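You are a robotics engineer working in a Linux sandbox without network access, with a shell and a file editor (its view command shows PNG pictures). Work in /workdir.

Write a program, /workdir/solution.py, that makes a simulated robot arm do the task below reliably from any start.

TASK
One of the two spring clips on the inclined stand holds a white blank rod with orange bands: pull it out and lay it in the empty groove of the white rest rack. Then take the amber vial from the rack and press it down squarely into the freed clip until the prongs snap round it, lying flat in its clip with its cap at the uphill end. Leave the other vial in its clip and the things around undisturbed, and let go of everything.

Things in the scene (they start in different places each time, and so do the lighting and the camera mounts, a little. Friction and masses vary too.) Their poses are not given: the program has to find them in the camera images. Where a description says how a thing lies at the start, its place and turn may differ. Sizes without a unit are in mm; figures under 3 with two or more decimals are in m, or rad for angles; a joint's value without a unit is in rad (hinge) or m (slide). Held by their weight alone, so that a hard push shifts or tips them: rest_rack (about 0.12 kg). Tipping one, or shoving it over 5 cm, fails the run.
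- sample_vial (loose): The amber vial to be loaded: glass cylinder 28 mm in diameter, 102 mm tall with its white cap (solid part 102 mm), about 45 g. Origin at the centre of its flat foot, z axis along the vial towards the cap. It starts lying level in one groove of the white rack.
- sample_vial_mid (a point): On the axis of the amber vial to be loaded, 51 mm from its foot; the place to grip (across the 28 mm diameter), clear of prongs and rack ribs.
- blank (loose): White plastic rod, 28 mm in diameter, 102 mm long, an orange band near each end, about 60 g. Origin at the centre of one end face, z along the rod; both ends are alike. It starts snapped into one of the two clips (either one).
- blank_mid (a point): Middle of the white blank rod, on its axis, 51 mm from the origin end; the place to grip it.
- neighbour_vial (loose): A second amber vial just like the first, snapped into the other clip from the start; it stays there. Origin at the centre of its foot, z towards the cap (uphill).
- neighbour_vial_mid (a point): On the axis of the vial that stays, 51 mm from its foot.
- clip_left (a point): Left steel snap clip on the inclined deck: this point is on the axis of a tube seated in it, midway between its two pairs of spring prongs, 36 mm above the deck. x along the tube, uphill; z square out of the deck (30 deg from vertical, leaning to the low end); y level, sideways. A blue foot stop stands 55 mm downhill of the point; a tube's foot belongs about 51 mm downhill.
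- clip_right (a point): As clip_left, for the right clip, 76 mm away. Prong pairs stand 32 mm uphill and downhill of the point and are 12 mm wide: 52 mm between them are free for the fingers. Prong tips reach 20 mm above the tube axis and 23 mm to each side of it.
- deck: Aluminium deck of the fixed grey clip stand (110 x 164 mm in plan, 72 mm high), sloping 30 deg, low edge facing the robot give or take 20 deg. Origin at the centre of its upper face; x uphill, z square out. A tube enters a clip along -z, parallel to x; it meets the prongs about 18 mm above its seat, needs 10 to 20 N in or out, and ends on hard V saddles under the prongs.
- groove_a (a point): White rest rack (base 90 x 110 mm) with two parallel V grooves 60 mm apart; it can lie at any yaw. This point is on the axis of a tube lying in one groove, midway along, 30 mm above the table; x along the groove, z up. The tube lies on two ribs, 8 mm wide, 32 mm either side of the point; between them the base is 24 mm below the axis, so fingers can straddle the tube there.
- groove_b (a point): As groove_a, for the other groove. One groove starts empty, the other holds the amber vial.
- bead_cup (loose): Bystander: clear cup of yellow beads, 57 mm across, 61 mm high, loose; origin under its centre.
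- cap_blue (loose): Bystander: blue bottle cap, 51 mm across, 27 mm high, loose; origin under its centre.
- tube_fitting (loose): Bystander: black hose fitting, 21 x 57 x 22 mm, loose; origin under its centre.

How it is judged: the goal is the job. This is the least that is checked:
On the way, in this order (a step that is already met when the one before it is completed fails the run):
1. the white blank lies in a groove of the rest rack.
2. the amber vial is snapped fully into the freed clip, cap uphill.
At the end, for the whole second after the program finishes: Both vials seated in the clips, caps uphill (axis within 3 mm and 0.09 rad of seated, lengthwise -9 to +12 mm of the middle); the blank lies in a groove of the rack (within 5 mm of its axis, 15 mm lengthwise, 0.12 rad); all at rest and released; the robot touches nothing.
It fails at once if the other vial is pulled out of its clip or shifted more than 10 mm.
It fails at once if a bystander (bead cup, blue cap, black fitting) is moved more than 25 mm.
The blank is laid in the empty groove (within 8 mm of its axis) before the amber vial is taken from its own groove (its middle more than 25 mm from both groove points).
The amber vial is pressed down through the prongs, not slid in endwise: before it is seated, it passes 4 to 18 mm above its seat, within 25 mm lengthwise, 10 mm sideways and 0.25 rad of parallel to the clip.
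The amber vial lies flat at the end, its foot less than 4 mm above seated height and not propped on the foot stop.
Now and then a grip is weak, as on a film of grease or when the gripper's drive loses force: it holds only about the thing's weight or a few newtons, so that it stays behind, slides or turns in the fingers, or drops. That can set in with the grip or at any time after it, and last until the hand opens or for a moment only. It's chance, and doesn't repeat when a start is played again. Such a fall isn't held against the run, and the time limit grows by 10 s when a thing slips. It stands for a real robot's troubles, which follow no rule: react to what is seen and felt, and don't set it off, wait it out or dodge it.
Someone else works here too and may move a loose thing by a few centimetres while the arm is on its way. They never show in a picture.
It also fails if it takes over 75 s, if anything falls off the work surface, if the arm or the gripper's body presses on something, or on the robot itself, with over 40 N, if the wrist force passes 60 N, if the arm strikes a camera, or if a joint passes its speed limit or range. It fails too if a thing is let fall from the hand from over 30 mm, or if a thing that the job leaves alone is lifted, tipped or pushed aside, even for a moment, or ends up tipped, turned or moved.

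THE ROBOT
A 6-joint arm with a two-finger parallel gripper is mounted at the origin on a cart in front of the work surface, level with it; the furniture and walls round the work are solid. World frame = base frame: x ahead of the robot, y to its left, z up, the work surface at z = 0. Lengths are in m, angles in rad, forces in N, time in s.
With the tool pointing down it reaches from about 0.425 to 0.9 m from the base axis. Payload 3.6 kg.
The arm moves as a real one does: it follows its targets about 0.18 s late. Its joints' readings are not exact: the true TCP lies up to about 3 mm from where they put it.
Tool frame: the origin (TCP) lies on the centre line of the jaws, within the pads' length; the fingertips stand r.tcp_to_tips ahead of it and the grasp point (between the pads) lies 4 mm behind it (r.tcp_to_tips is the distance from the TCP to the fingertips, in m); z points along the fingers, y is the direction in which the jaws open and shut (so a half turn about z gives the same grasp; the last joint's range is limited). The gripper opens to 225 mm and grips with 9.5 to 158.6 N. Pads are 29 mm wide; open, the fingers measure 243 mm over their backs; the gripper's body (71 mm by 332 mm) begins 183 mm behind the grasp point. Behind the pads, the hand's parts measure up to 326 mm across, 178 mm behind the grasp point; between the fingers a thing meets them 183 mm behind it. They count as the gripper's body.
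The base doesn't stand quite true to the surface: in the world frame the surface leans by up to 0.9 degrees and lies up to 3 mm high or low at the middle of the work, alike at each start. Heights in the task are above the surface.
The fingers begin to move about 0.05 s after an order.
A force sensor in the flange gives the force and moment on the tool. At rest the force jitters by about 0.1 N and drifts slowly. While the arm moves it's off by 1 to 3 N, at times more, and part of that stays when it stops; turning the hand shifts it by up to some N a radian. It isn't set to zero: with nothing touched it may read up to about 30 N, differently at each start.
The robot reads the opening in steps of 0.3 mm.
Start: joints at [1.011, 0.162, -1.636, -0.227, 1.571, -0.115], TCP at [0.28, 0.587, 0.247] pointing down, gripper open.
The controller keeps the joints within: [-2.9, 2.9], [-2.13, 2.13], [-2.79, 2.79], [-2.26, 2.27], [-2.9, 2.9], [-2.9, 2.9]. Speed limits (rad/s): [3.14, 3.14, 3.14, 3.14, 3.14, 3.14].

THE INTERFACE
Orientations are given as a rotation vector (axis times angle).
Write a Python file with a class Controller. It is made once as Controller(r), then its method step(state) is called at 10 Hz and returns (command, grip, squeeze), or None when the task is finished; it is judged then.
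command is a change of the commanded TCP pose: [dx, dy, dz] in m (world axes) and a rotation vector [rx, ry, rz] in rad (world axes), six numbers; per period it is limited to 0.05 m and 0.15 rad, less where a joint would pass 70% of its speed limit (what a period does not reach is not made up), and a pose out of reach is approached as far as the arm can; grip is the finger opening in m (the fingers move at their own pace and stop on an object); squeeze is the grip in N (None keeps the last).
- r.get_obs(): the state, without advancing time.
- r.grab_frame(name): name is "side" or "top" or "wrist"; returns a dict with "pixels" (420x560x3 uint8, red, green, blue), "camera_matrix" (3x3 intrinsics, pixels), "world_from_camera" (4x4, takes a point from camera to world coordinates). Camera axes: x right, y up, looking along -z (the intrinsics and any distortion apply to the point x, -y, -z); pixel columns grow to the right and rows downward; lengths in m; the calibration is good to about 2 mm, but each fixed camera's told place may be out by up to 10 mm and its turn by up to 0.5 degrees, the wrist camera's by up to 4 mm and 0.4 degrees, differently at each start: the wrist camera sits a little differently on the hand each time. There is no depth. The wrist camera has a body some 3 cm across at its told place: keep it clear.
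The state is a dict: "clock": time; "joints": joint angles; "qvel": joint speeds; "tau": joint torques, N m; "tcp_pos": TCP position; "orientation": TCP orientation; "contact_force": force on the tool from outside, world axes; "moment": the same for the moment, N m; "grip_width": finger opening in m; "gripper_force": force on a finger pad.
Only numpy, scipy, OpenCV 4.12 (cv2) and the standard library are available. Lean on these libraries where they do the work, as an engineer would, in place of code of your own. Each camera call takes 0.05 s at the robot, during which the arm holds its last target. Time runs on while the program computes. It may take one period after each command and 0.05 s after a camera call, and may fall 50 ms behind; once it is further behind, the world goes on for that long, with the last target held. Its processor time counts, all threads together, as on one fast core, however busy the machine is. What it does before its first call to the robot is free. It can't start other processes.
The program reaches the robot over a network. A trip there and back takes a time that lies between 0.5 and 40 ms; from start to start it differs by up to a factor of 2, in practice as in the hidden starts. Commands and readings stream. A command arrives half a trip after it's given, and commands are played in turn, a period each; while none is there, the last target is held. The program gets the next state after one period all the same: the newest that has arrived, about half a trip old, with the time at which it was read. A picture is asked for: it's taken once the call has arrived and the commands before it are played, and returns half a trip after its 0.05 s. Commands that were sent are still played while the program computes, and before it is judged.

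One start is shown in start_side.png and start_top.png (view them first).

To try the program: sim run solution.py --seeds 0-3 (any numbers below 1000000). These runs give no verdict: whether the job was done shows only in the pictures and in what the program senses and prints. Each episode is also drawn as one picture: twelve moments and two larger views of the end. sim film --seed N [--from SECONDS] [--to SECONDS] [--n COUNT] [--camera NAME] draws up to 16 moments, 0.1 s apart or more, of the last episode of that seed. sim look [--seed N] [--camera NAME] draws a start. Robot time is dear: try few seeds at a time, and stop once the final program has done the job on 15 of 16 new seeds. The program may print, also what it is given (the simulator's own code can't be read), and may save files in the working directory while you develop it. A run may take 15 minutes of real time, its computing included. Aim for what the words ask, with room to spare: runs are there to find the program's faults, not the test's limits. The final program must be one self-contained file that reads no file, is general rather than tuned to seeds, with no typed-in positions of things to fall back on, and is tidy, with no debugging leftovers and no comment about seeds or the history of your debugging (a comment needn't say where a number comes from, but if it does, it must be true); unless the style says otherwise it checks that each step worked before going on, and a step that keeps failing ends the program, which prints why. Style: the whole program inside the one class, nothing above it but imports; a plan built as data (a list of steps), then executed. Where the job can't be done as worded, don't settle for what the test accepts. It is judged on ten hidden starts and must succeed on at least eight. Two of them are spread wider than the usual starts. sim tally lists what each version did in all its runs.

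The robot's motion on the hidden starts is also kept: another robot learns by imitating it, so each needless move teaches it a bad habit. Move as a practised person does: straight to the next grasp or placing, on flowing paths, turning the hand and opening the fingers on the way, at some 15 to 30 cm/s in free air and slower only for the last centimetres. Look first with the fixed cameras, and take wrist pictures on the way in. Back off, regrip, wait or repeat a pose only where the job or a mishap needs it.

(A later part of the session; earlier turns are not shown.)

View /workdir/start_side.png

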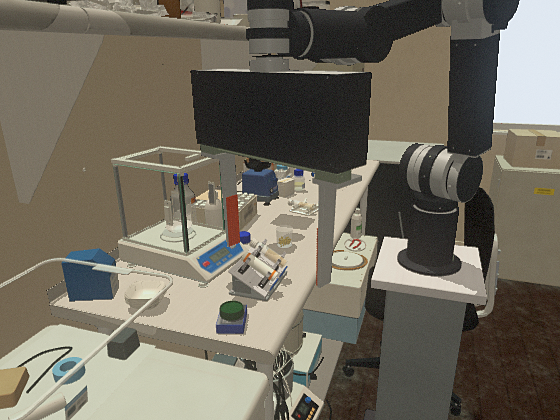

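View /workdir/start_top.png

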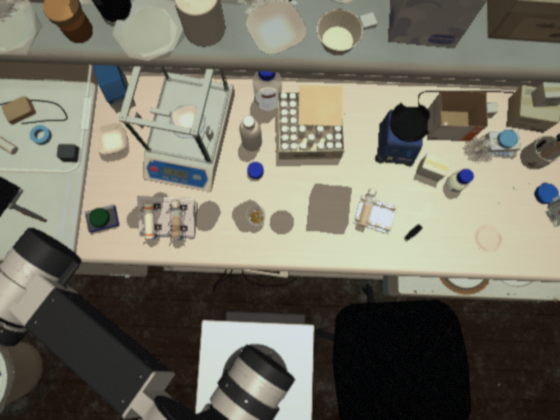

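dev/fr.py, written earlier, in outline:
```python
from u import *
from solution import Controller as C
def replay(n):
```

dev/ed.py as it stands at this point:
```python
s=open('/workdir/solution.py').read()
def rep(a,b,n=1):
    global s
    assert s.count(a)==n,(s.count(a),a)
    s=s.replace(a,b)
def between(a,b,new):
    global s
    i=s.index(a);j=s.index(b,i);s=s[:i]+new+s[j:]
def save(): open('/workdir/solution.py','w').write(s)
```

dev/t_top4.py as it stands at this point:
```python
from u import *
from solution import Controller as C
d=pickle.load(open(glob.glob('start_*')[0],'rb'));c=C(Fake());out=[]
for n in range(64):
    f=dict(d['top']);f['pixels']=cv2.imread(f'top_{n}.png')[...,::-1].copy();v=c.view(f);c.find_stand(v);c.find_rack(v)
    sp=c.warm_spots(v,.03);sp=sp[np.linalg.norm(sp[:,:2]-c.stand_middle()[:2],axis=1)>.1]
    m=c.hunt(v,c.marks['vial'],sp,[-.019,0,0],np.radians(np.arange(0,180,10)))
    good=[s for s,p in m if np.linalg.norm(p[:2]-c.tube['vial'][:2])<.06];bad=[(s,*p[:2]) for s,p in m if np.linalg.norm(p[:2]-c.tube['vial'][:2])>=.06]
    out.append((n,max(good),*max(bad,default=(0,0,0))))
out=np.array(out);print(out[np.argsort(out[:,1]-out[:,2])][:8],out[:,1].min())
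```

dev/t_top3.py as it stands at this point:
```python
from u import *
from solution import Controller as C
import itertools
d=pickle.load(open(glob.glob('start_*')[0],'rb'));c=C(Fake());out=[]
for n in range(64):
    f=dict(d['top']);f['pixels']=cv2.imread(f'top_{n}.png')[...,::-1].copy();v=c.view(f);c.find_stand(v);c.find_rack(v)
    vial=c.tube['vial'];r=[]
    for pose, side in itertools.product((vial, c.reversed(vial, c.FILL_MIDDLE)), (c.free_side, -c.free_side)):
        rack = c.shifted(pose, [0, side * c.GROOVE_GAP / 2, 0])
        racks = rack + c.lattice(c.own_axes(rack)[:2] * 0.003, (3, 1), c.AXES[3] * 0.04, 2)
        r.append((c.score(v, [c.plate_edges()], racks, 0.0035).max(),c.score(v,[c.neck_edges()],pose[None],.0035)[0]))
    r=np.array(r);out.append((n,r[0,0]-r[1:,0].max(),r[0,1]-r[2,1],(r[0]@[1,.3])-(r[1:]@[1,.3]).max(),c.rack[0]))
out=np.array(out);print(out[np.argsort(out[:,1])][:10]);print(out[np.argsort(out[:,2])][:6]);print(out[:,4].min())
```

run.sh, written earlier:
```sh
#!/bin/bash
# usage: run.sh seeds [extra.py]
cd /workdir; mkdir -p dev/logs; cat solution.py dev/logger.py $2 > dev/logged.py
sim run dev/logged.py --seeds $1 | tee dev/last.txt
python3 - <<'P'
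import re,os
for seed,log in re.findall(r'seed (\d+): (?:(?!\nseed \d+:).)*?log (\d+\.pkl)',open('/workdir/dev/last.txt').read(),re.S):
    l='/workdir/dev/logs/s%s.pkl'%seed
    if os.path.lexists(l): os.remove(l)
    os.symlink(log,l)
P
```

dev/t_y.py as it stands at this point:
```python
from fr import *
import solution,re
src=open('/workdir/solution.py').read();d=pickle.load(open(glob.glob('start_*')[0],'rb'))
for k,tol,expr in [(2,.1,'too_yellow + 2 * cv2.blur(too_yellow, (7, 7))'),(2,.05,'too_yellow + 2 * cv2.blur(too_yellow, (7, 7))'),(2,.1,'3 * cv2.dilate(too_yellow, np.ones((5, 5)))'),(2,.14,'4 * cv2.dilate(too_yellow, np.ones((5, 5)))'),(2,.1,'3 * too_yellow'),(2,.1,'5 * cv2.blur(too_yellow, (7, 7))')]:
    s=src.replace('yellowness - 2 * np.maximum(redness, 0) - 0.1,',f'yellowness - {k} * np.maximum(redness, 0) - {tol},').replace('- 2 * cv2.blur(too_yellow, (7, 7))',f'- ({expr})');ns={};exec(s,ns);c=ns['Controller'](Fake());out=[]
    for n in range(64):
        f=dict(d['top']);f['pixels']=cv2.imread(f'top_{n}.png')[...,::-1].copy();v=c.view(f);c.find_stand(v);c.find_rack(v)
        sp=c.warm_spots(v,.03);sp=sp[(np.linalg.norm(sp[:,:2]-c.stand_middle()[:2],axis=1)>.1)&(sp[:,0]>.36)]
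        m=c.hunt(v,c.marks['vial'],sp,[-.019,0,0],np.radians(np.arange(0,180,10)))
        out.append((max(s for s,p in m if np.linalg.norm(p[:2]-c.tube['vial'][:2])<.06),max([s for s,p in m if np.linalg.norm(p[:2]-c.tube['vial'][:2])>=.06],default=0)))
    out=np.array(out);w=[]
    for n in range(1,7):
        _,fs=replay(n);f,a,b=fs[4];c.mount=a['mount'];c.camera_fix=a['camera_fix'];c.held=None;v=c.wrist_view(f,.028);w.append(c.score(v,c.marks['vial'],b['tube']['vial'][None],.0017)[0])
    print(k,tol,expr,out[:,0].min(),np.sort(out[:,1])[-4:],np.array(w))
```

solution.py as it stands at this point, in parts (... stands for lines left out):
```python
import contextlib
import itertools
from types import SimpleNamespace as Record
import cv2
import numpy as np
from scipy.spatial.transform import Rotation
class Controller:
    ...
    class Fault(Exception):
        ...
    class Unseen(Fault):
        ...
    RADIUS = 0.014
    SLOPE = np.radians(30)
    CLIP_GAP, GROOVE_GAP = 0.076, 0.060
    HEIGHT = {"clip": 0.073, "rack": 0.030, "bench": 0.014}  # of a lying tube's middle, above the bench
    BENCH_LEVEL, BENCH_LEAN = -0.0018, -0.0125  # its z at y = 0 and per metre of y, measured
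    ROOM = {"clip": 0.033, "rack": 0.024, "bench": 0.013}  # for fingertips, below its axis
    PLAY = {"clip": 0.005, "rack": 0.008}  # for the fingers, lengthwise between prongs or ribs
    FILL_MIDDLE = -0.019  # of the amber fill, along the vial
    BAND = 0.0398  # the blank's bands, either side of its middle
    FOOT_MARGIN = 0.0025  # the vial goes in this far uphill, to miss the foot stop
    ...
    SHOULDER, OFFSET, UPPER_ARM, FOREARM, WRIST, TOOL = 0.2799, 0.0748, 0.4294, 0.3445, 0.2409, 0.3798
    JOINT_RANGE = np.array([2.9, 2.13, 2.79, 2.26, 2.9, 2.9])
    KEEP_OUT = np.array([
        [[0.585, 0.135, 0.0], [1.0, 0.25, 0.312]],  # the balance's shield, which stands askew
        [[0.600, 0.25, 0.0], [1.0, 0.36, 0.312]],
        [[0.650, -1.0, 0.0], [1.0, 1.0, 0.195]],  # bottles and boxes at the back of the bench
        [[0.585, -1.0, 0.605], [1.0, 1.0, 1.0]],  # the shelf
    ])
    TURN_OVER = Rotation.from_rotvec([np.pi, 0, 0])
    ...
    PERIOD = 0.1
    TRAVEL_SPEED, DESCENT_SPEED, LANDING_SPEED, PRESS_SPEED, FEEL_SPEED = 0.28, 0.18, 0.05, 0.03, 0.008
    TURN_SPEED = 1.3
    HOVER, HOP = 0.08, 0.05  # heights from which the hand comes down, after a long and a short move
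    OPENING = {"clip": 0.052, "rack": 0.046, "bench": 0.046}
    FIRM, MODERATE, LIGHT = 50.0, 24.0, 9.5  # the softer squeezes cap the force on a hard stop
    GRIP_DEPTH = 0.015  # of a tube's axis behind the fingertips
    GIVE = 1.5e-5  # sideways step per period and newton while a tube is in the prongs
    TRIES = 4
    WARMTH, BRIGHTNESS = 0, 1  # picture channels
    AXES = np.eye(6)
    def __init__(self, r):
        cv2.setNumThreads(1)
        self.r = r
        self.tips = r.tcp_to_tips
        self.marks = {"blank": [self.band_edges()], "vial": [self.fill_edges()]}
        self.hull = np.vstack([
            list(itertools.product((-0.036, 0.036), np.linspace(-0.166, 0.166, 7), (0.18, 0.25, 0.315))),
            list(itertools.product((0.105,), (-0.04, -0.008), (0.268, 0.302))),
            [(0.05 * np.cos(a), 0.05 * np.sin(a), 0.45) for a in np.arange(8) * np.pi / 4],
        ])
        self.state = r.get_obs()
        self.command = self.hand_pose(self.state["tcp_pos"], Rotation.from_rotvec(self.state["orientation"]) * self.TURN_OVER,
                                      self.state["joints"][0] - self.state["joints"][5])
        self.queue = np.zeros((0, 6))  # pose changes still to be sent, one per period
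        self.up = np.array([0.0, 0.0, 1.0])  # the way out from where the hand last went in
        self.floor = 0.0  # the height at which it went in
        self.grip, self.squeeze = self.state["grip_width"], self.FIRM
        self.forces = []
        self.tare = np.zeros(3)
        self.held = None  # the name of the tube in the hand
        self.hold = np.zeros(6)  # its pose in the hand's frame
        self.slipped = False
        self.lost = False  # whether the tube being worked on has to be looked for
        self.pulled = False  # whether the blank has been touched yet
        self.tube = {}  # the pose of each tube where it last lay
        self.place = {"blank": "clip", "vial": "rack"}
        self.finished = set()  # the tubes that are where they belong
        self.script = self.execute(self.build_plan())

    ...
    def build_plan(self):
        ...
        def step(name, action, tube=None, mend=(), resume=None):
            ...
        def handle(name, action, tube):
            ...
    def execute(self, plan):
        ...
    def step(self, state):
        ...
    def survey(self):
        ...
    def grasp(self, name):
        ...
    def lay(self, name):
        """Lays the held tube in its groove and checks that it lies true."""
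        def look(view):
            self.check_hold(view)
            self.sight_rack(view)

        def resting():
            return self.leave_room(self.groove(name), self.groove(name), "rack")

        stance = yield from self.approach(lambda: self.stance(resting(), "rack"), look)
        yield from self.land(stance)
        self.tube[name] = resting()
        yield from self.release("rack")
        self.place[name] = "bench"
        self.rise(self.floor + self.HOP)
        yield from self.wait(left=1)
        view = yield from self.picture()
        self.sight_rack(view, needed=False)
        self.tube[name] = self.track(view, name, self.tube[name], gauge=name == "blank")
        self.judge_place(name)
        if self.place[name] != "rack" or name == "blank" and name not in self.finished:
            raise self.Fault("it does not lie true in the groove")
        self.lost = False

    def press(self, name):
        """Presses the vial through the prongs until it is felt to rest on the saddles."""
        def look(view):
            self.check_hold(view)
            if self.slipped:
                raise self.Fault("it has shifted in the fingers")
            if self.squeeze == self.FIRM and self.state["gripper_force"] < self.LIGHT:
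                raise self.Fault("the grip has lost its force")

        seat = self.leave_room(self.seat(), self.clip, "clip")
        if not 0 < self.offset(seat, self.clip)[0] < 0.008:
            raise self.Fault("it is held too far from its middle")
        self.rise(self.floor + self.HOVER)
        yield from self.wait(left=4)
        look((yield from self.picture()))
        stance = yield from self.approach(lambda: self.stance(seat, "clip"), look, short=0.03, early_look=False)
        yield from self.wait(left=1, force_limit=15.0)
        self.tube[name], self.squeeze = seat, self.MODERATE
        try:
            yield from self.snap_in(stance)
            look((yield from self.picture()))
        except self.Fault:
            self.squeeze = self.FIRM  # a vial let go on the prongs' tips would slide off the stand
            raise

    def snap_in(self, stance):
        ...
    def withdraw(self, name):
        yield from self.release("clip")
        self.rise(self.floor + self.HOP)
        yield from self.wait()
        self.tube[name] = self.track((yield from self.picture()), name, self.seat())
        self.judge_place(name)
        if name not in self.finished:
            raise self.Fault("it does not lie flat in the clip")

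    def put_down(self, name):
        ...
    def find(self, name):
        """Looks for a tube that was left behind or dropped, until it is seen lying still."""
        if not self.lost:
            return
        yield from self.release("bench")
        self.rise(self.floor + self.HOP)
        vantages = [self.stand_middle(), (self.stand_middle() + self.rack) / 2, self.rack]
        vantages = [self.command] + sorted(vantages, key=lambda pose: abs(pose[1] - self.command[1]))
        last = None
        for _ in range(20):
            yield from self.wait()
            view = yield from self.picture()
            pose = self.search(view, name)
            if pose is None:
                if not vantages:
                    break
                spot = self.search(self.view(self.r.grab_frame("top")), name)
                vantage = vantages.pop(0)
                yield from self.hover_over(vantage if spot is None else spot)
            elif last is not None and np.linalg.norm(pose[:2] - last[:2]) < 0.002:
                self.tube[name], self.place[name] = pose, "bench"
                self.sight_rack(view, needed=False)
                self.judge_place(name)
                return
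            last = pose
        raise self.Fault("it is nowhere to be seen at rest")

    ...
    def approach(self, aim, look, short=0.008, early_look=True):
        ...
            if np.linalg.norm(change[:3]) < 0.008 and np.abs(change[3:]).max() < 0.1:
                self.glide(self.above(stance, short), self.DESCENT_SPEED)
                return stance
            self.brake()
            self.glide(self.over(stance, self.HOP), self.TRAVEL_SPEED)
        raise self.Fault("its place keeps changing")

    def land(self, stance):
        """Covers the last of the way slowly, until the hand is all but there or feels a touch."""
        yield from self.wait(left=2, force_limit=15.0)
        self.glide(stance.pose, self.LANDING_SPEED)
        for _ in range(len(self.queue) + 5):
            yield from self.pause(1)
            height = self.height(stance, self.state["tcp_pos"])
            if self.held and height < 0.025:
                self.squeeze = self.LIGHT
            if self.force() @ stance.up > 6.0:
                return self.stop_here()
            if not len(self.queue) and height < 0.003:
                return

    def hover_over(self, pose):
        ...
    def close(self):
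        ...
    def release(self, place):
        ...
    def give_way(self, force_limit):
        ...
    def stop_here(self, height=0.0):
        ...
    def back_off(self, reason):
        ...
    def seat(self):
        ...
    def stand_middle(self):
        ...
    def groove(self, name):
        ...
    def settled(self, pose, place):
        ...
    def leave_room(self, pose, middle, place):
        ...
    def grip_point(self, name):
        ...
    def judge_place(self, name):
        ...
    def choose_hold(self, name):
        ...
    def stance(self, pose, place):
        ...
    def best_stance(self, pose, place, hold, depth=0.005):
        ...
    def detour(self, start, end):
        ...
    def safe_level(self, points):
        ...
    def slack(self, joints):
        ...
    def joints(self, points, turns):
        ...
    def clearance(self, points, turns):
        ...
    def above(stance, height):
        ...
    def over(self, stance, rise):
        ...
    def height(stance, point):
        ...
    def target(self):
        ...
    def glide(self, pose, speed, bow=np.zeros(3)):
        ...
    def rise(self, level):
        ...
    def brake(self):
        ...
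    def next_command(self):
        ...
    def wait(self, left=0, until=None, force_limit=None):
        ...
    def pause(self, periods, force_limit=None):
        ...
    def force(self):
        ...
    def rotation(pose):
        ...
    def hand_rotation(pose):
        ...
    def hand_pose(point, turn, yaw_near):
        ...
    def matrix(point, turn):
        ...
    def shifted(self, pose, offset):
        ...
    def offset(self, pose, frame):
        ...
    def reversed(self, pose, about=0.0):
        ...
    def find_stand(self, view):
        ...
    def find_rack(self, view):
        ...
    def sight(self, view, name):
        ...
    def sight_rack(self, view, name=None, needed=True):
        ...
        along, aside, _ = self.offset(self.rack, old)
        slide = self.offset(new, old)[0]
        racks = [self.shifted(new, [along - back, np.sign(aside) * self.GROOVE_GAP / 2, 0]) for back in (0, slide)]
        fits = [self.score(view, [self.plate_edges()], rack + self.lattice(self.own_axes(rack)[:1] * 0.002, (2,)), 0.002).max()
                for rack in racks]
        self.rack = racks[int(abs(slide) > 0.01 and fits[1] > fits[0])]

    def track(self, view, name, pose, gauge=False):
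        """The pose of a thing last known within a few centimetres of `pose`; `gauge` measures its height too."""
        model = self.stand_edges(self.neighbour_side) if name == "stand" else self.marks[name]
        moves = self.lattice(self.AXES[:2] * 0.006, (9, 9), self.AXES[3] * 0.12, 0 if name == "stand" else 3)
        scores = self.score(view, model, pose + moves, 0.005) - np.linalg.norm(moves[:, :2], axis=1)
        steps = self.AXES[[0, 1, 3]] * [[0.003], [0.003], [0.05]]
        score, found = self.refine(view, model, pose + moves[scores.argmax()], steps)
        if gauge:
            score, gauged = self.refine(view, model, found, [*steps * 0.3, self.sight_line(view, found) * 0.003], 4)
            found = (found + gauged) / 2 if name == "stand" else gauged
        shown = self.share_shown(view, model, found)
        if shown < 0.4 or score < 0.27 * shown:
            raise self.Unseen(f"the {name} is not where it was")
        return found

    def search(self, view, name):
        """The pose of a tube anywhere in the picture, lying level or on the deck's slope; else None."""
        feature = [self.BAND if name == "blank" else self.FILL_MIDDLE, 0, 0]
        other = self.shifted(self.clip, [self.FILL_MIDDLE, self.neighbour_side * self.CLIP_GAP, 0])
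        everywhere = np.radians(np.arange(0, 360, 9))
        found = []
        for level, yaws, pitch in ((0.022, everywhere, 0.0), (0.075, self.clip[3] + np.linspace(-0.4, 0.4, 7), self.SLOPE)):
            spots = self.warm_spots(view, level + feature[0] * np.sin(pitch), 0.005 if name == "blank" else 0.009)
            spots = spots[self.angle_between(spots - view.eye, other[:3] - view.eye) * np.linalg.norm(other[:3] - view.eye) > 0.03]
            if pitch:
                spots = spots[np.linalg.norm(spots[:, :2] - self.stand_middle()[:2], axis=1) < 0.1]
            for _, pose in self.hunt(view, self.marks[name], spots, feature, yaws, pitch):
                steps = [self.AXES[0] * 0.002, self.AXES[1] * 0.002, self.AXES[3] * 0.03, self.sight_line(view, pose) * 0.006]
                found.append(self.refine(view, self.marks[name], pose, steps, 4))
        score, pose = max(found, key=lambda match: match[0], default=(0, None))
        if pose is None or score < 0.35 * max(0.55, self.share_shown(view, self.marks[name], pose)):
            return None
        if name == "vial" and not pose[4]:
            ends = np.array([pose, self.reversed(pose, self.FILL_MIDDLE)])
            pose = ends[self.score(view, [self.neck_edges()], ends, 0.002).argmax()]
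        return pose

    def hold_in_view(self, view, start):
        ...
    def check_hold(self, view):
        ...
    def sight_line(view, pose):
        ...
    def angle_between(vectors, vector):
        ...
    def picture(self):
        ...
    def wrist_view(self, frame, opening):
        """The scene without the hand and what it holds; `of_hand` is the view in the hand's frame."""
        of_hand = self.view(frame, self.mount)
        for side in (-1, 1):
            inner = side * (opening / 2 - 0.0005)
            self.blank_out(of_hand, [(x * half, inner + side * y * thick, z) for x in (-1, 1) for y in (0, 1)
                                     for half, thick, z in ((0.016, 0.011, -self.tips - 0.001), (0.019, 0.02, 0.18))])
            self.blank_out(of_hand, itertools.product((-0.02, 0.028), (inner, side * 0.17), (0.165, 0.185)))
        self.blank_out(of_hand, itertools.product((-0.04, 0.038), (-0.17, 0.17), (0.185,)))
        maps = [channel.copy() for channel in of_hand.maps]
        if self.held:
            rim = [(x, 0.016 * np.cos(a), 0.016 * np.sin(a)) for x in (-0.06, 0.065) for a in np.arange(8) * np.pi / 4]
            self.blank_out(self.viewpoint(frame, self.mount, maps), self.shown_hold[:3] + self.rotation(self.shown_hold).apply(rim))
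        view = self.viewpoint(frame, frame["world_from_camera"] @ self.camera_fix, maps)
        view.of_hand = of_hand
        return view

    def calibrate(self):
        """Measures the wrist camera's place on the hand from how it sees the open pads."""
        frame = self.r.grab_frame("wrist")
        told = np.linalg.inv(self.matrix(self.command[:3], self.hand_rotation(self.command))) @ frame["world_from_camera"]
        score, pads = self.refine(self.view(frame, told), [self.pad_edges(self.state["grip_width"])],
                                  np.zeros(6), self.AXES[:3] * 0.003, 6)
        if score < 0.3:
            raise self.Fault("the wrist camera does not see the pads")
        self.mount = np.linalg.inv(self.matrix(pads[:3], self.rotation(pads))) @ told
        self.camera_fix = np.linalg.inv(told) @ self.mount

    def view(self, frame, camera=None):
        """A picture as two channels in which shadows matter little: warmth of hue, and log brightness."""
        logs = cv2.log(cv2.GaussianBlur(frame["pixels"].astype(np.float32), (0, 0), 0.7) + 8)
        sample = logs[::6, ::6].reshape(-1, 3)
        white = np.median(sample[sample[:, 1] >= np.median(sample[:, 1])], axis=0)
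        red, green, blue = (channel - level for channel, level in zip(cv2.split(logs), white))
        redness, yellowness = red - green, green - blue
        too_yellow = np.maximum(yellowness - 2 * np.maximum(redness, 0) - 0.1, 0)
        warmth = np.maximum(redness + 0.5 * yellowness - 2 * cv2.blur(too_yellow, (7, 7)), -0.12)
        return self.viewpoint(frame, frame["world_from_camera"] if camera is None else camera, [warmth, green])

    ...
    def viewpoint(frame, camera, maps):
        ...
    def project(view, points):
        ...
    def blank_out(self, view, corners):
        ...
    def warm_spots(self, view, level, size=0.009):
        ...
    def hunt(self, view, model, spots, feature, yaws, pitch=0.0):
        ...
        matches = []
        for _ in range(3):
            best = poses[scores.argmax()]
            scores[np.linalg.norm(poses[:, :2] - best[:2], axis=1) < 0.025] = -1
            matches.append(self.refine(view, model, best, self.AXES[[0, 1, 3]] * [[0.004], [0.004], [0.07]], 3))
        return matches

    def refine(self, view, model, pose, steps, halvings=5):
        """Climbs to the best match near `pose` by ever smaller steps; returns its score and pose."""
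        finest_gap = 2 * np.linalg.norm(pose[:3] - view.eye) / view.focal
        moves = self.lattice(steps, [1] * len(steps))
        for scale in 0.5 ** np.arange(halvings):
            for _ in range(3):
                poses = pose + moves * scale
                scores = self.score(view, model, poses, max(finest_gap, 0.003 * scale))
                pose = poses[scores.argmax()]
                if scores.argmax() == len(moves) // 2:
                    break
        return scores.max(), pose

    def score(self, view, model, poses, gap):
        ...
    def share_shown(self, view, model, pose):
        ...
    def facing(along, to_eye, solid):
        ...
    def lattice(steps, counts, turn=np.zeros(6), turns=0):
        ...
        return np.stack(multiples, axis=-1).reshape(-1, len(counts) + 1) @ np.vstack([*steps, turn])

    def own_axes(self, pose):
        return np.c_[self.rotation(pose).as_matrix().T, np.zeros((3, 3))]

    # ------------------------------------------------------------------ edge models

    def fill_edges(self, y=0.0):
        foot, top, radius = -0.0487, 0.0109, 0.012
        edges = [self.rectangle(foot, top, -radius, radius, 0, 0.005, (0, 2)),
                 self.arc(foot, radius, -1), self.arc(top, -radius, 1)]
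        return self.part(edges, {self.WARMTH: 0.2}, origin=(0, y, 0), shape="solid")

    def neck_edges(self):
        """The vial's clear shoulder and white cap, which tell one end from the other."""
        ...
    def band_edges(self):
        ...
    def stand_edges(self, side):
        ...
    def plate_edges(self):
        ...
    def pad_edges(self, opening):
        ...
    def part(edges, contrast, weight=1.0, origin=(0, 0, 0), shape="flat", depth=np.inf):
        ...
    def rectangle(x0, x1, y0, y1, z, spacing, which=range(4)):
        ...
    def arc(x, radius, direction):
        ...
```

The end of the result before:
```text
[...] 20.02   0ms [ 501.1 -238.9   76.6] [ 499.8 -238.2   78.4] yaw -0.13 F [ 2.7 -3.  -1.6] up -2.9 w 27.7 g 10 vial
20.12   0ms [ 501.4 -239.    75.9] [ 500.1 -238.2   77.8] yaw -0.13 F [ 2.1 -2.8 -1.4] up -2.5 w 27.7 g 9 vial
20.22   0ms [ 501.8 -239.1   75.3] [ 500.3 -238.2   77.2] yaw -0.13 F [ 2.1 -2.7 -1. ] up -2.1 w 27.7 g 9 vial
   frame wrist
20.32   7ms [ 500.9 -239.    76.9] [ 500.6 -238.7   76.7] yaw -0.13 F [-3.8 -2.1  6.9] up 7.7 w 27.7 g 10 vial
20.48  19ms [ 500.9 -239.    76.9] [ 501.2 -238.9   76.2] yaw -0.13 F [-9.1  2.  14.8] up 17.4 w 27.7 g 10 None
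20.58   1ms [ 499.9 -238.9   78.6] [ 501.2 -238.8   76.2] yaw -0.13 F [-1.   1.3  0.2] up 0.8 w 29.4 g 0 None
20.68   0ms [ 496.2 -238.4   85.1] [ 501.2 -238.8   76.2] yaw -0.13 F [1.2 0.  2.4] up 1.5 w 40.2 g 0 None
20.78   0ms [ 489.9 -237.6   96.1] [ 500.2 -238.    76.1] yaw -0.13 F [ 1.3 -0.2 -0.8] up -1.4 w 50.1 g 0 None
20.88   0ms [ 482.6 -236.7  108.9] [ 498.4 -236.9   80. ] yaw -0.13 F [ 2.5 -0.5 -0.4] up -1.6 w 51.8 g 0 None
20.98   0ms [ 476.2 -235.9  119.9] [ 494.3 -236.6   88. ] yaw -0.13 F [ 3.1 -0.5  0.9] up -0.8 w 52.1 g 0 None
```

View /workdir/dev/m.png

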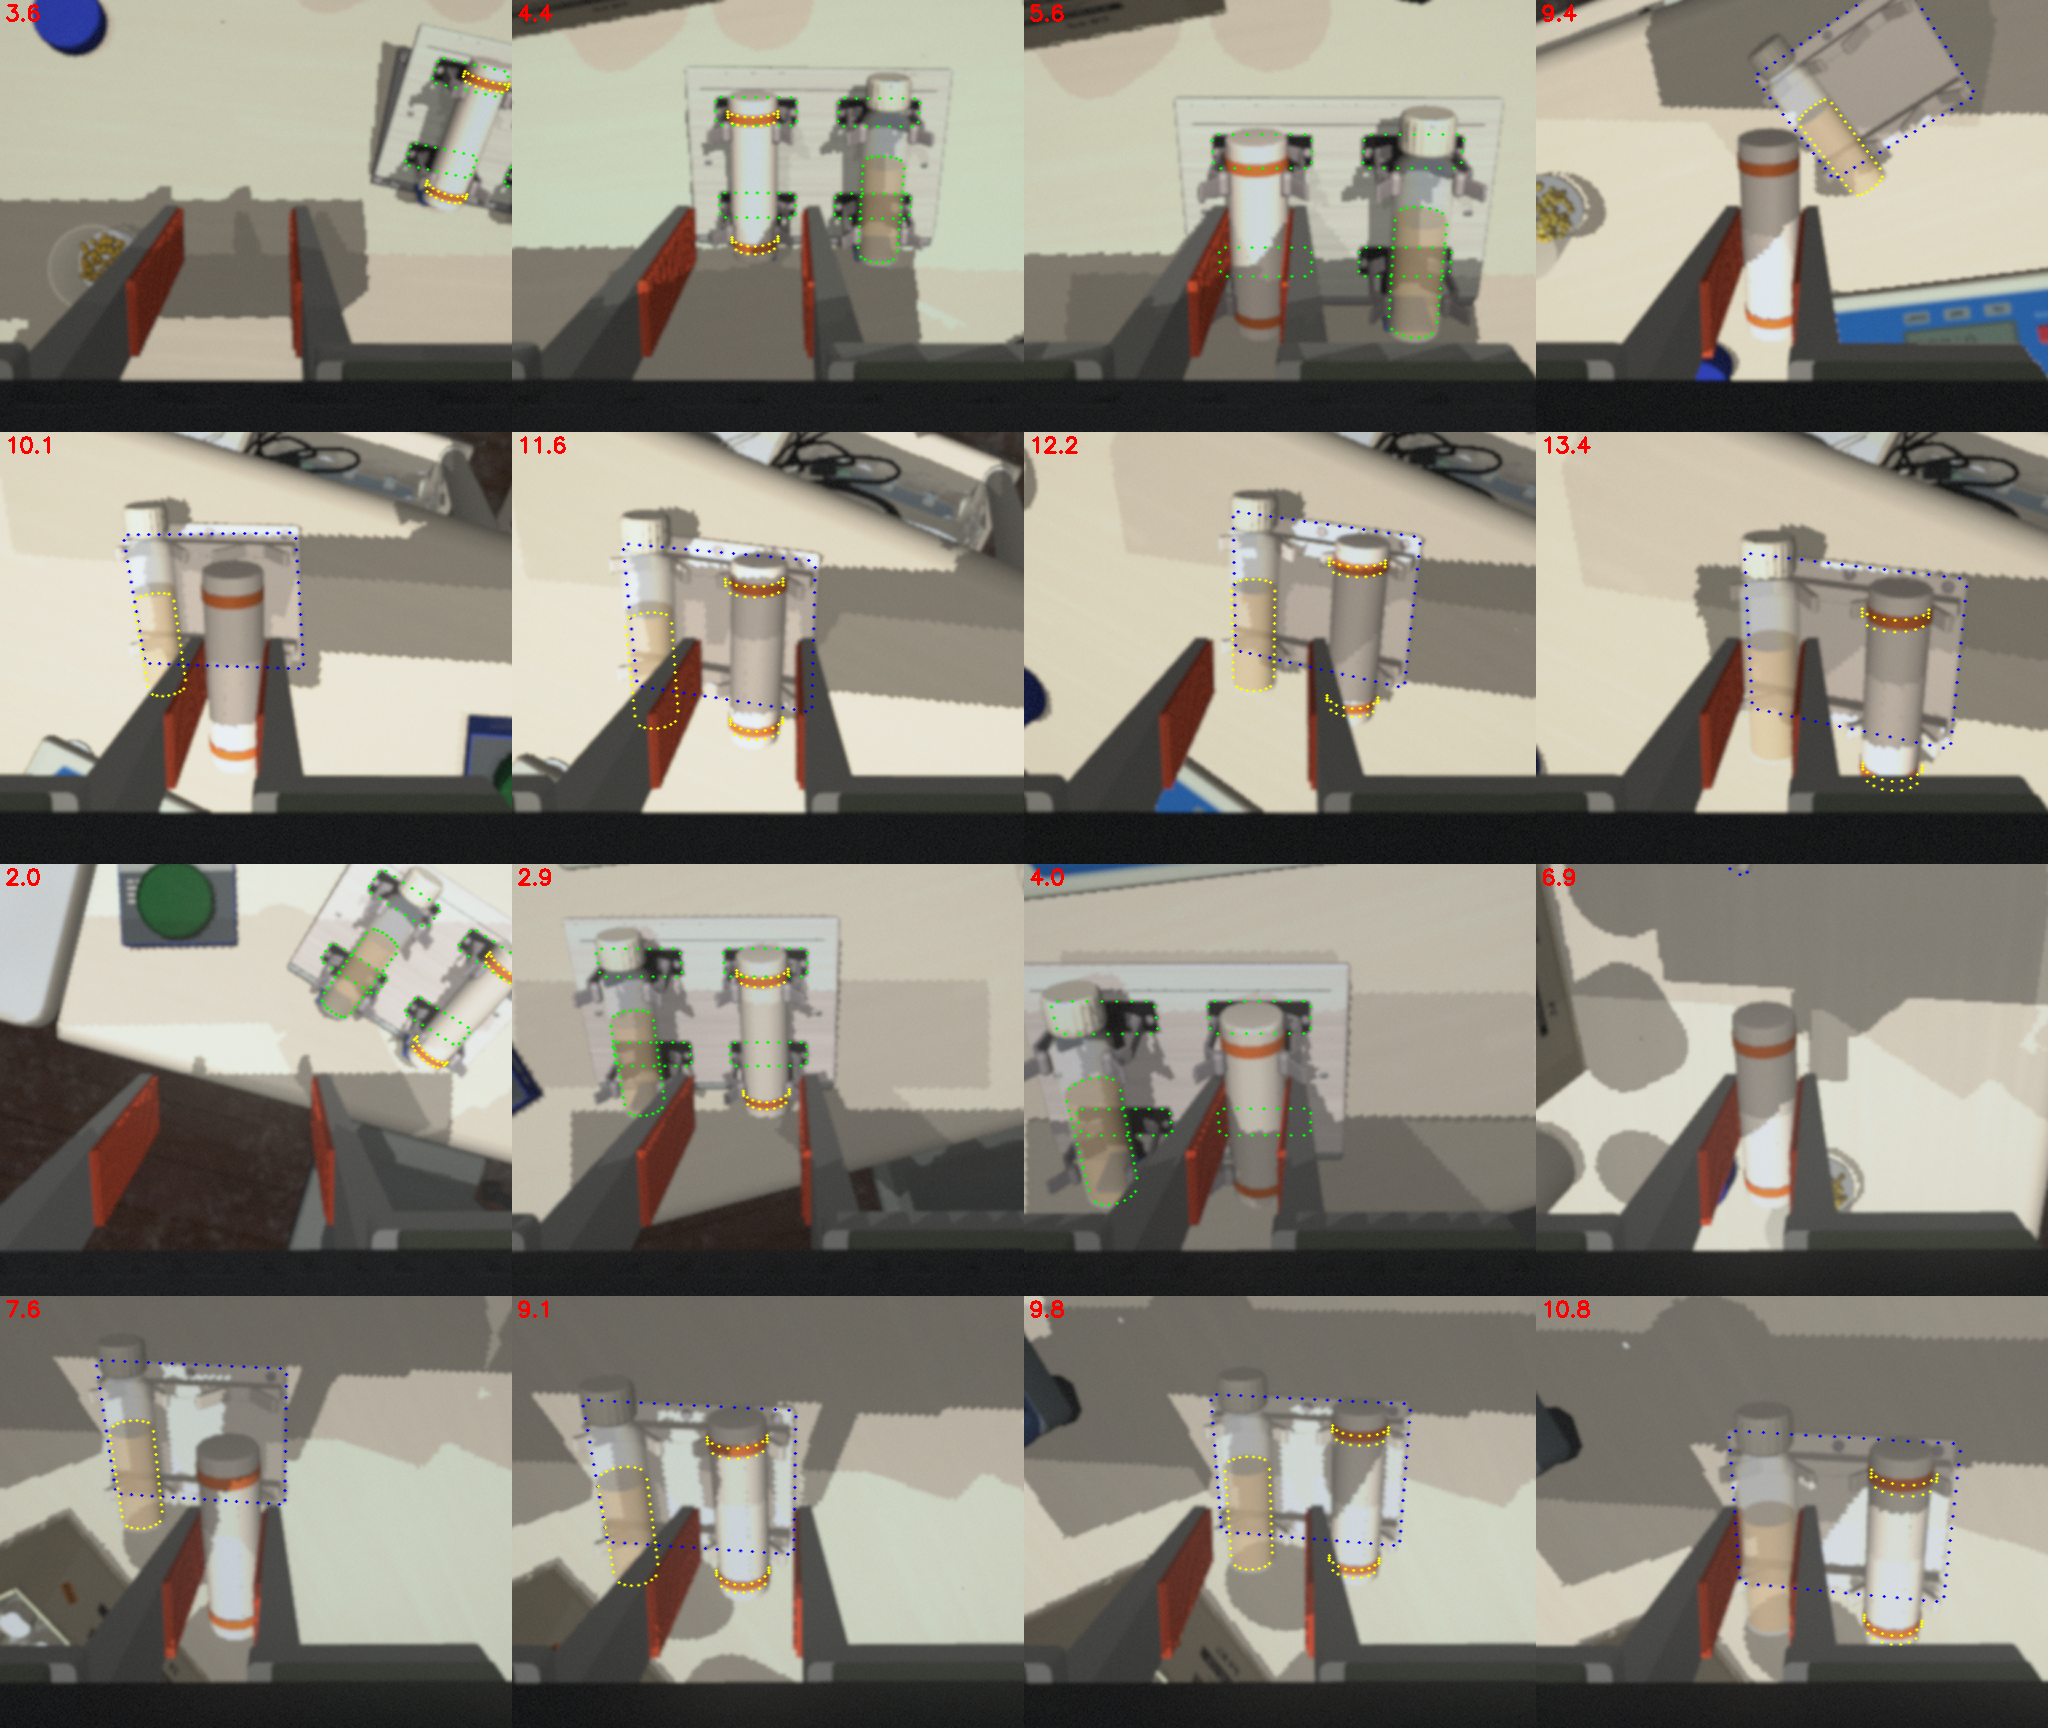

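```bash
cd /workdir/dev; cat > t_y.py <<'E'
from fr import *
src=open('/workdir/solution.py').read().replace('- 2 * cv2.blur(too_yellow, (7, 7))','- 3 * cv2.dilate(too_yellow, np.ones((5, 5)))');d=pickle.load(open(glob.glob('start_*')[0],'rb'))
R={n:replay(n)[1] for n in range(1,7)}
_,fs=replay(5);f,a,b=fs[4];p=f['pixels'];print(p[205:215,195:202].mean((0,1)),p[225:232,203:208].mean((0,1)),p[175:182,193:198].mean((0,1)),p[210:220,160:170].mean((0,1)),p.max((0,1)))
for knee,top in [(0,0),(150,275),(150,262),(180,262),(120,270),(200,258)]:
    lut='x' if not knee else f'np.where(x<{knee},x,{knee}+({top}-{knee})*np.arctanh(np.clip((x-{knee})/({top}-{knee}),0,.999)))'
    s=src.replace('frame["pixels"].astype(np.float32)',f'cv2.LUT(frame["pixels"],np.float32((lambda x:{lut})(np.arange(256.))))');ns={};exec(s,ns);c=ns['Controller'](Fake());out=[]
    for n in range(0,64):
        f=dict(d['top']);f['pixels']=cv2.imread(f'top_{n}.png')[...,::-1].copy();v=c.view(f);c.find_stand(v);c.find_rack(v)
        out.append((c.score(v,c.marks['vial'],c.tube['vial'][None],.006)[0],*c.rack[[0,1,3]]))
    out=np.array(out);w=[];e=[]
    if not knee: ref=out
    for n,fs in R.items():
        truth=fs[6][2]['tube']['vial']
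        for i in (4,5):
            f,a,b=fs[i];c.mount=a['mount'];c.camera_fix=a['camera_fix'];c.held=a['held'];c.shown_hold=a['hold'];v=c.wrist_view(f,a['state']['grip_width'])
            try: q=c.track(v,'vial',truth);w.append(c.score(v,c.marks['vial'],q[None],.0017)[0]/c.share_shown(v,c.marks['vial'],q));e.append(c.offset(q,truth)[0]*1e3)
            except c.Fault: w.append(0);e.append(99)
    print(knee,top,out[:,0].min(),'changed',np.nonzero((np.abs(out[:,1:3]-ref[:,1:3]).max(1)>.012)|(np.cos(out[:,3]-ref[:,3])<.9))[0],'\n ',np.round(w,2),'\n ',np.round(e,1))
E
python3 t_y.py
```

```text
[219.9429 201.4714 169.5143] [202.4857 181.1429 144.4286] [208.4857 207.8571 205.5429] [233.44 228.78 213.37] [235 240 243]
0 0 0.4622688889503479 changed [] 
  [0.51 0.51 0.48 0.45 0.49 0.5  0.42 0.42 0.33 0.   0.44 0.45] 
  [-0.7 -0.5  0.   0.7 -0.6 -0.3 -1.  -0.7 -0.2 99.  -1.  -0.7]
150 275 0.487053781747818 changed [] 
  [0.52 0.51 0.48 0.45 0.52 0.37 0.43 0.43 0.36 0.   0.44 0.45] 
  [-0.8 -0.5  0.   0.7 -0.8 -0.  -1.  -0.7 -7.1 99.  -1.1 -0.7]
150 262 0.48493632674217224 changed [] 
  [0.52 0.51 0.48 0.44 0.52 0.38 0.43 0.43 0.37 0.37 0.44 0.45] 
  [-0.8 -0.5  0.   0.7 -0.6 -0.  -1.  -0.7 -7.1  0.  -1.  -0.7]
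180 262 0.4744163453578949 changed [] 
  [0.51 0.51 0.48 0.45 0.49 0.35 0.42 0.42 0.33 0.   0.44 0.45] 
  [-0.7 -0.5  0.   0.7 -0.8 -0.  -1.  -0.7 -7.1 99.  -1.1 -0.7]
120 270 0.4787503778934479 changed [24] 
  [0.55 0.53 0.49 0.45 0.56 0.41 0.44 0.42 0.39 0.38 0.45 0.46] 
  [-0.9 -0.5  0.   0.7 -0.6 -0.  -1.  -0.8 -7.1  0.  -1.  -0.7]
200 258 0.46433743834495544 changed [] 
  [0.51 0.51 0.48 0.45 0.48 0.48 0.42 0.42 0.33 0.   0.44 0.45] 
  [-0.7 -0.5  0.   0.7 -0.8 -0.3 -1.  -0.7 -0.2 99.  -1.  -0.7]
```

```bash
cd /workdir/dev; cat > t_w.py <<'E'
from fr import *
rows=[]
for n,i in ((5,4),(5,6),(3,4),(4,4),(1,4),(2,4)):
    c,fs=replay(n);f,a,b=fs[i];c.mount=a['mount'];c.camera_fix=a['camera_fix'];c.held=a['held'];c.shown_hold=a['hold'];v=c.wrist_view(f,a['state']['grip_width'])
    p=fs[6][2]['tube']['vial'];u,w=c.project(v,p[None,:3])[0].astype(int);off=(u-30,w-40);k=5
    m=v.maps[0][off[1]:off[1]+130,off[0]:off[0]+60];g=cv2.applyColorMap(np.uint8(np.clip(np.nan_to_num(m,nan=-1)*500+60,0,255)),cv2.COLORMAP_VIRIDIS)
    g=cv2.resize(g,None,fx=k,fy=k,interpolation=cv2.INTER_CUBIC);draw(c,g,v,c.marks['vial'],p,(0,0,255),k,off)
    rows.append(np.vstack([cv2.resize(f['pixels'][off[1]:off[1]+130,off[0]:off[0]+60,::-1],None,fx=k,fy=k,interpolation=cv2.INTER_CUBIC),g]))
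cv2.imwrite('m.png',np.hstack(rows))
E
python3 t_w.py
```

View /workdir/dev/m.png

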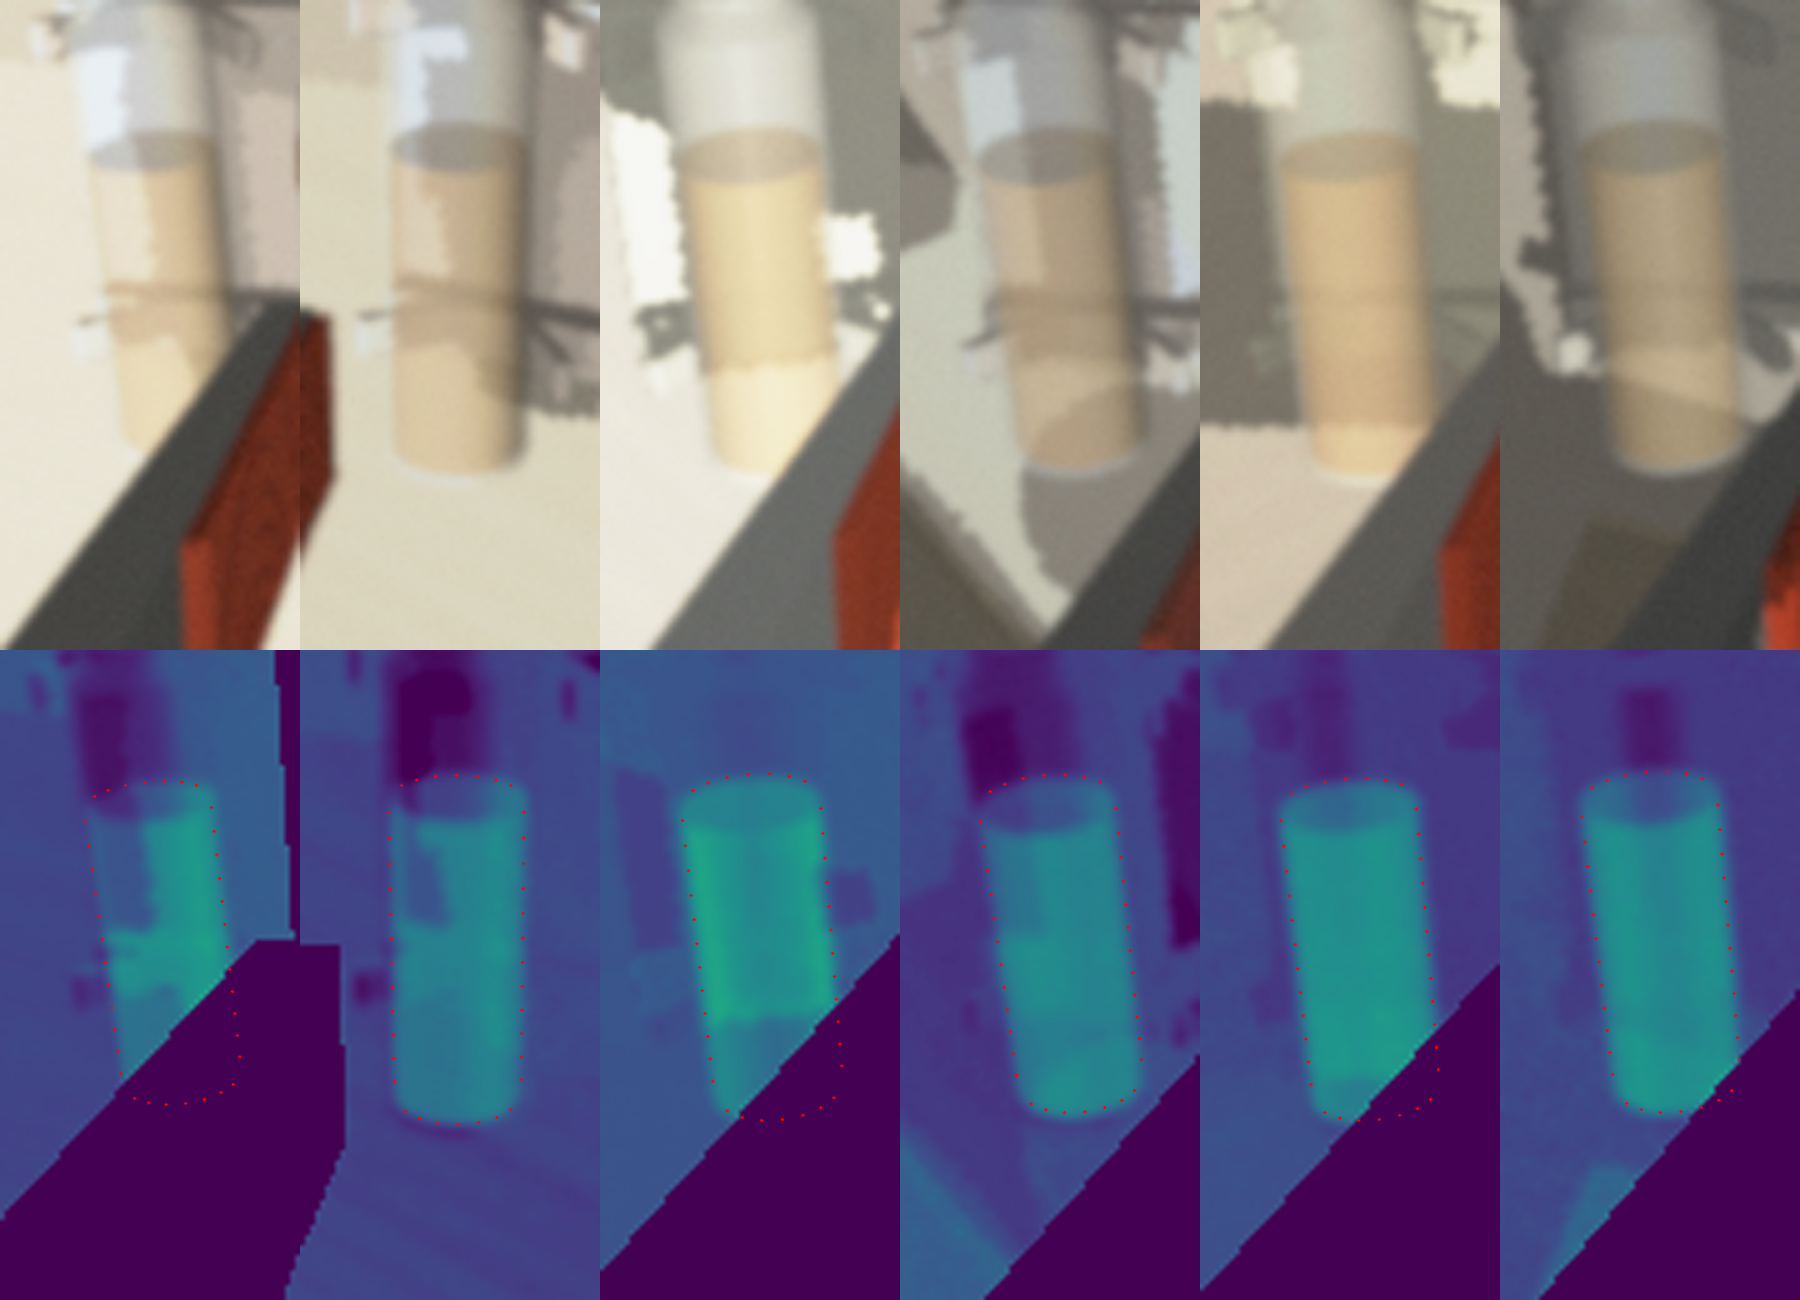

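```bash
cd /workdir/dev; python3 - <<'E'
from ed import *
rep("- 2 * cv2.blur(too_yellow, (7, 7))","- 3 * cv2.dilate(too_yellow, np.ones((5, 5)))")
rep('''        logs = cv2.log(cv2.GaussianBlur(frame["pixels"].astype(np.float32), (0, 0), 0.7) + 8)
''','''        logs = cv2.log(cv2.GaussianBlur(cv2.LUT(frame["pixels"], self.tones), (0, 0), 0.7) + 8)
''')
rep('''        self.marks = {''','''        levels = np.arange(256, dtype=np.float32)  # the cameras compress highlights, and with them the hues
        self.tones = np.minimum(levels, 150) + 112 * np.arctanh(np.maximum(levels - 150, 0) / 112)
        self.marks = {''')
rep("self.arc(foot, radius, -1), self.arc(top, -radius, 1)]","self.arc(foot, radius, -1), self.arc(top, -radius, 1), self.arc(top, radius, 1)]")
rep("    def fill_edges(self, y=0.0):\n",'    def fill_edges(self, y=0.0):\n        """The outline of the amber fill, and the near rim of its paler top face."""\n')
between("    def track(self","    def search",'''    def track(self, view, name, pose, gauge=False):
        """The pose of a thing last known within a few centimetres of `pose`; `gauge` measures its height too."""
        model = self.stand_edges(self.neighbour_side) if name == "stand" else self.marks[name]
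        moves = self.lattice(self.AXES[:2] * 0.006, (9, 9), self.AXES[3] * 0.12, 0 if name == "stand" else 3)
        scores = self.score(view, model, pose + moves, 0.005) - np.linalg.norm(moves[:, :2], axis=1)
        steps = self.AXES[[0, 1, 3]] * [[0.003], [0.003], [0.05]]
        _, found = self.refine(view, model, pose + moves[scores.argmax()], steps, 3)
        slid = found + self.lattice(self.own_axes(found)[:1] * [0.001, 0.001, 0, 0, 0, 0], (9,))
        found = slid[self.score(view, model, slid, 0.0015).argmax()]
        score, found = self.refine(view, model, found, steps / 4, 3, coarse=False)
        if gauge:
            score, gauged = self.refine(view, model, found, [*steps / 4, self.sight_line(view, found) * 0.003], 4, coarse=False)
            found = (found + gauged) / 2 if name == "stand" else gauged
        shown = self.share_shown(view, model, found)
        if shown < 0.4 or score < 0.25 * shown:
            raise self.Unseen(f"the {name} is not to be seen where it was")
        return found

''')
rep("def refine(self, view, model, pose, steps, halvings=5):","def refine(self, view, model, pose, steps, halvings, coarse=True):")
rep("max(finest_gap, 0.003 * scale)","max(finest_gap, 0.003 * scale * coarse)")
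rep('''        self.rise(self.floor + self.HOP)
        yield from self.wait(left=1)
        view''','''        self.rise(self.floor + self.HOP)
        yield from self.wait(left=3)
        view''')
rep('''            look(view)
            before, stance = stance, aim()
            change = stance.pose - before.pose
            if np.linalg.norm(change[:3]) < 0.008 and np.abs(change[3:]).max() < 0.1:
''','''            before = stance
            try:
                look(view)
            except self.Unseen:
                before = None
                yield from self.step_aside(stance)
                look((yield from self.picture()))
            stance = aim()
            if before and np.all(np.abs(stance.pose - before.pose) < [0.006, 0.006, 0.006, 0.1, 0.1, 0.1]):
''')
rep("    def land(self",'''    def step_aside(self, stance):
        """Backs up and to one side, to see what the fingers hide."""
        self.brake()
        poses = self.over(stance, self.HOVER) + np.outer([0.05, 0.025, 0.0], self.own_axes(self.rack)[1] * self.free_side)
        turns = self.hand_rotation(poses)
        free = (self.clearance(poses[:, :3], turns) > 0.005) & (self.slack(self.joints(poses[:, :3], turns)) > 0.02)
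        self.glide(poses[free.argmax() if free.any() else -1], self.DESCENT_SPEED)
        yield from self.wait()

    def land(self''')
rep('''                spot = self.search(self.view(self.r.grab_frame("top")), name)
                vantage = vantages.pop(0)
                yield from self.hover_over(vantage if spot is None else spot)
''','''                spot = self.search(self.view(self.r.grab_frame("top")), name, 0.42) if len(vantages) % 2 == 0 else None
                vantage = vantages.pop(0)
                yield from self.hover_over(vantage if spot is None else spot)
''')
rep("def search(self, view, name):","def search(self, view, name, quality=0.3):")
rep("score < 0.35 * max(0.55,","score < quality * max(0.6,")
save()
E
cat > t_tr.py <<'E'
from fr import *
rng=np.random.default_rng(0)
for n in sys.argv[1:]:
    c,fs=replay(n);truth=fs[6][2]['tube']['vial'];out=[]
    for i in (3,4,5,6):
        f,a,b=fs[i];c.mount=a['mount'];c.camera_fix=a['camera_fix'];c.held=a['held'];c.shown_hold=a['hold'];v=c.wrist_view(f,a['state']['grip_width']);E=[]
        for k in range(6):
            p=truth+np.r_[rng.uniform(-.035,.035,2),0,rng.uniform(-.25,.25),0,0]*(k>0)
            try: q=c.track(v,'vial',p);E.append([*c.offset(q,truth)[:2]*1e3,c.score(v,c.marks['vial'],q[None],.0017)[0]/c.share_shown(v,c.marks['vial'],q)])
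            except c.Fault: pass
        out.append('%d/6 '%len(E)+('e%.1f,%.1f q%.2f'%(*np.abs(E).max(0)[:2],np.min(E,0)[2]) if E else '')+' sh%.2f'%c.share_shown(v,c.marks['vial'],truth))
    print(n,' | '.join(out))
E
python3 t_tr.py 1 2 3 4 5 6; python3 t_top4.py; python3 t_top3.py | head -4;  cd ..; dev/run.sh 7-10
```

```text
1 6/6 e2.5,0.7 q0.42 sh1.00 | 6/6 e0.9,0.1 q0.48 sh0.87 | 6/6 e0.7,0.4 q0.45 sh0.60 | 6/6 e0.1,0.2 q0.50 sh1.00
2 6/6 e0.6,0.8 q0.44 sh1.00 | 6/6 e0.3,0.5 q0.45 sh0.93 | 6/6 e0.5,0.4 q0.39 sh0.64 | 6/6 e0.1,0.2 q0.42 sh0.64
3 0/6  sh0.00 | 6/6 e0.8,0.2 q0.49 sh0.80 | 6/6 e0.5,0.4 q0.32 sh0.53 | 6/6 e0.3,0.1 q0.48 sh1.00
4 6/6 e3.3,2.0 q0.51 sh0.58 | 6/6 e1.0,0.4 q0.41 sh1.00 | 6/6 e0.8,0.8 q0.38 sh0.71 | 6/6 e0.2,0.2 q0.44 sh1.00
5 6/6 e1.2,1.8 q0.41 sh0.91 | 6/6 e0.2,0.6 q0.35 sh0.73 | 6/6 e0.4,0.6 q0.34 sh0.60 | 6/6 e0.2,0.2 q0.40 sh1.00
6 6/6 e0.4,2.0 q0.55 sh1.00 | 6/6 e1.3,0.9 q0.41 sh1.00 | 5/6 e0.9,0.8 q0.39 sh0.67 | 6/6 e0.1,0.1 q0.44 sh1.00
[[31.      0.543   0.5159  0.3384 -0.5061]
 [63.      0.4945  0.4488  0.4401  0.03  ]
 [53.      0.5164  0.4579  0.361   0.3108]
 [59.      0.5898  0.5299  0.342  -0.5123]
 [25.      0.5009  0.4207  0.4253  0.0352]
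 [60.      0.5038  0.4208  0.406  -0.0223]
 [55.      0.6255  0.5117  0.3612 -0.5124]
 [48.      0.5237  0.3766  0.6653 -0.4444]] 0.4635296165943146
[[45.      0.0793 -0.1699  0.0284  0.466 ]
 [32.      0.0901  0.3447  0.0901  0.4523]
 [13.      0.1125  0.2449  0.1859  0.4842]
 [62.      0.1206  0.3772  0.1206  0.4336]
seed 7: ran (45.81 s, 1.15 s of it while the program computed)
  peaks (forces smoothed over 0.04 s; joint_speed as a share of its limit): {'wrist_N': 14.3, 'joint_speed': 0.29}
  printed:
    log 1799221826698.pkl
    16.2 s: could not press the vial into the clip: it has shifted in the fingers
    25.6 s: could not press the vial into the clip: it has shifted in the fingers
    35.1 s: could not press the vial into the clip: it has shifted in the fingers
    44.5 s: could not press the vial into the clip: it has shifted in the fingers
    Giving up: failed 4 times to press the vial into the clip.
seed 8: ran (44.28 s, 0.18 s of it while the program computed)
  peaks (forces smoothed over 0.04 s; joint_speed as a share of its limit): {'wrist_N': 12.1, 'joint_speed': 0.3}
  printed:
    log 1799221825903.pkl
    13.7 s: could not press the vial into the clip: it has shifted in the fingers
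    23.5 s: could not press the vial into the clip: it has shifted in the fingers
    33.2 s: could not press the vial into the clip: it has shifted in the fingers
    43.0 s: could not press the vial into the clip: it has shifted in the fingers
    Giving up: failed 4 times to press the vial into the clip.
seed 9: ran (46.65 s, 1.04 s of it while the program computed)
  peaks (forces smoothed over 0.04 s; joint_speed as a share of its limit): {'wrist_N': 13.35, 'joint_speed': 0.37}
  printed:
    log 1799221825819.pkl
    16.4 s: could not press the vial into the clip: it has shifted in the fingers
    26.3 s: could not press the vial into the clip: it has shifted in the fingers
    36.1 s: could not press the vial into the clip: it has shifted in the fingers
    45.3 s: could not press the vial into the clip: it has shifted in the fingers
    Giving up: failed 4 times to press the vial into the clip.
seed 10: ran (54.22 s, 0.53 s of it while the program computed)
  peaks (forces smoothed over 0.04 s; joint_speed as a share of its limit): {'wrist_N': 20.09, 'joint_speed': 0.57}
  printed:
    log 1799221826010.pkl
    16.2 s: could not press the vial into the clip: it has shifted in the fingers
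    28.2 s: could not press the vial into the clip: it has shifted in the fingers
    40.3 s: could not press the vial into the clip: it has shifted in the fingers
    Done: the blank lies in the rack and the vial is seated in the clip.
seed 7 drawn, picture: /workdir/pics/film_15_7.png
seed 8 drawn, picture: /workdir/pics/film_15_8.png
seed 9 drawn, picture: /workdir/pics/film_15_9.png
seed 10 drawn, picture: /workdir/pics/film_15_10.png
4 run
```

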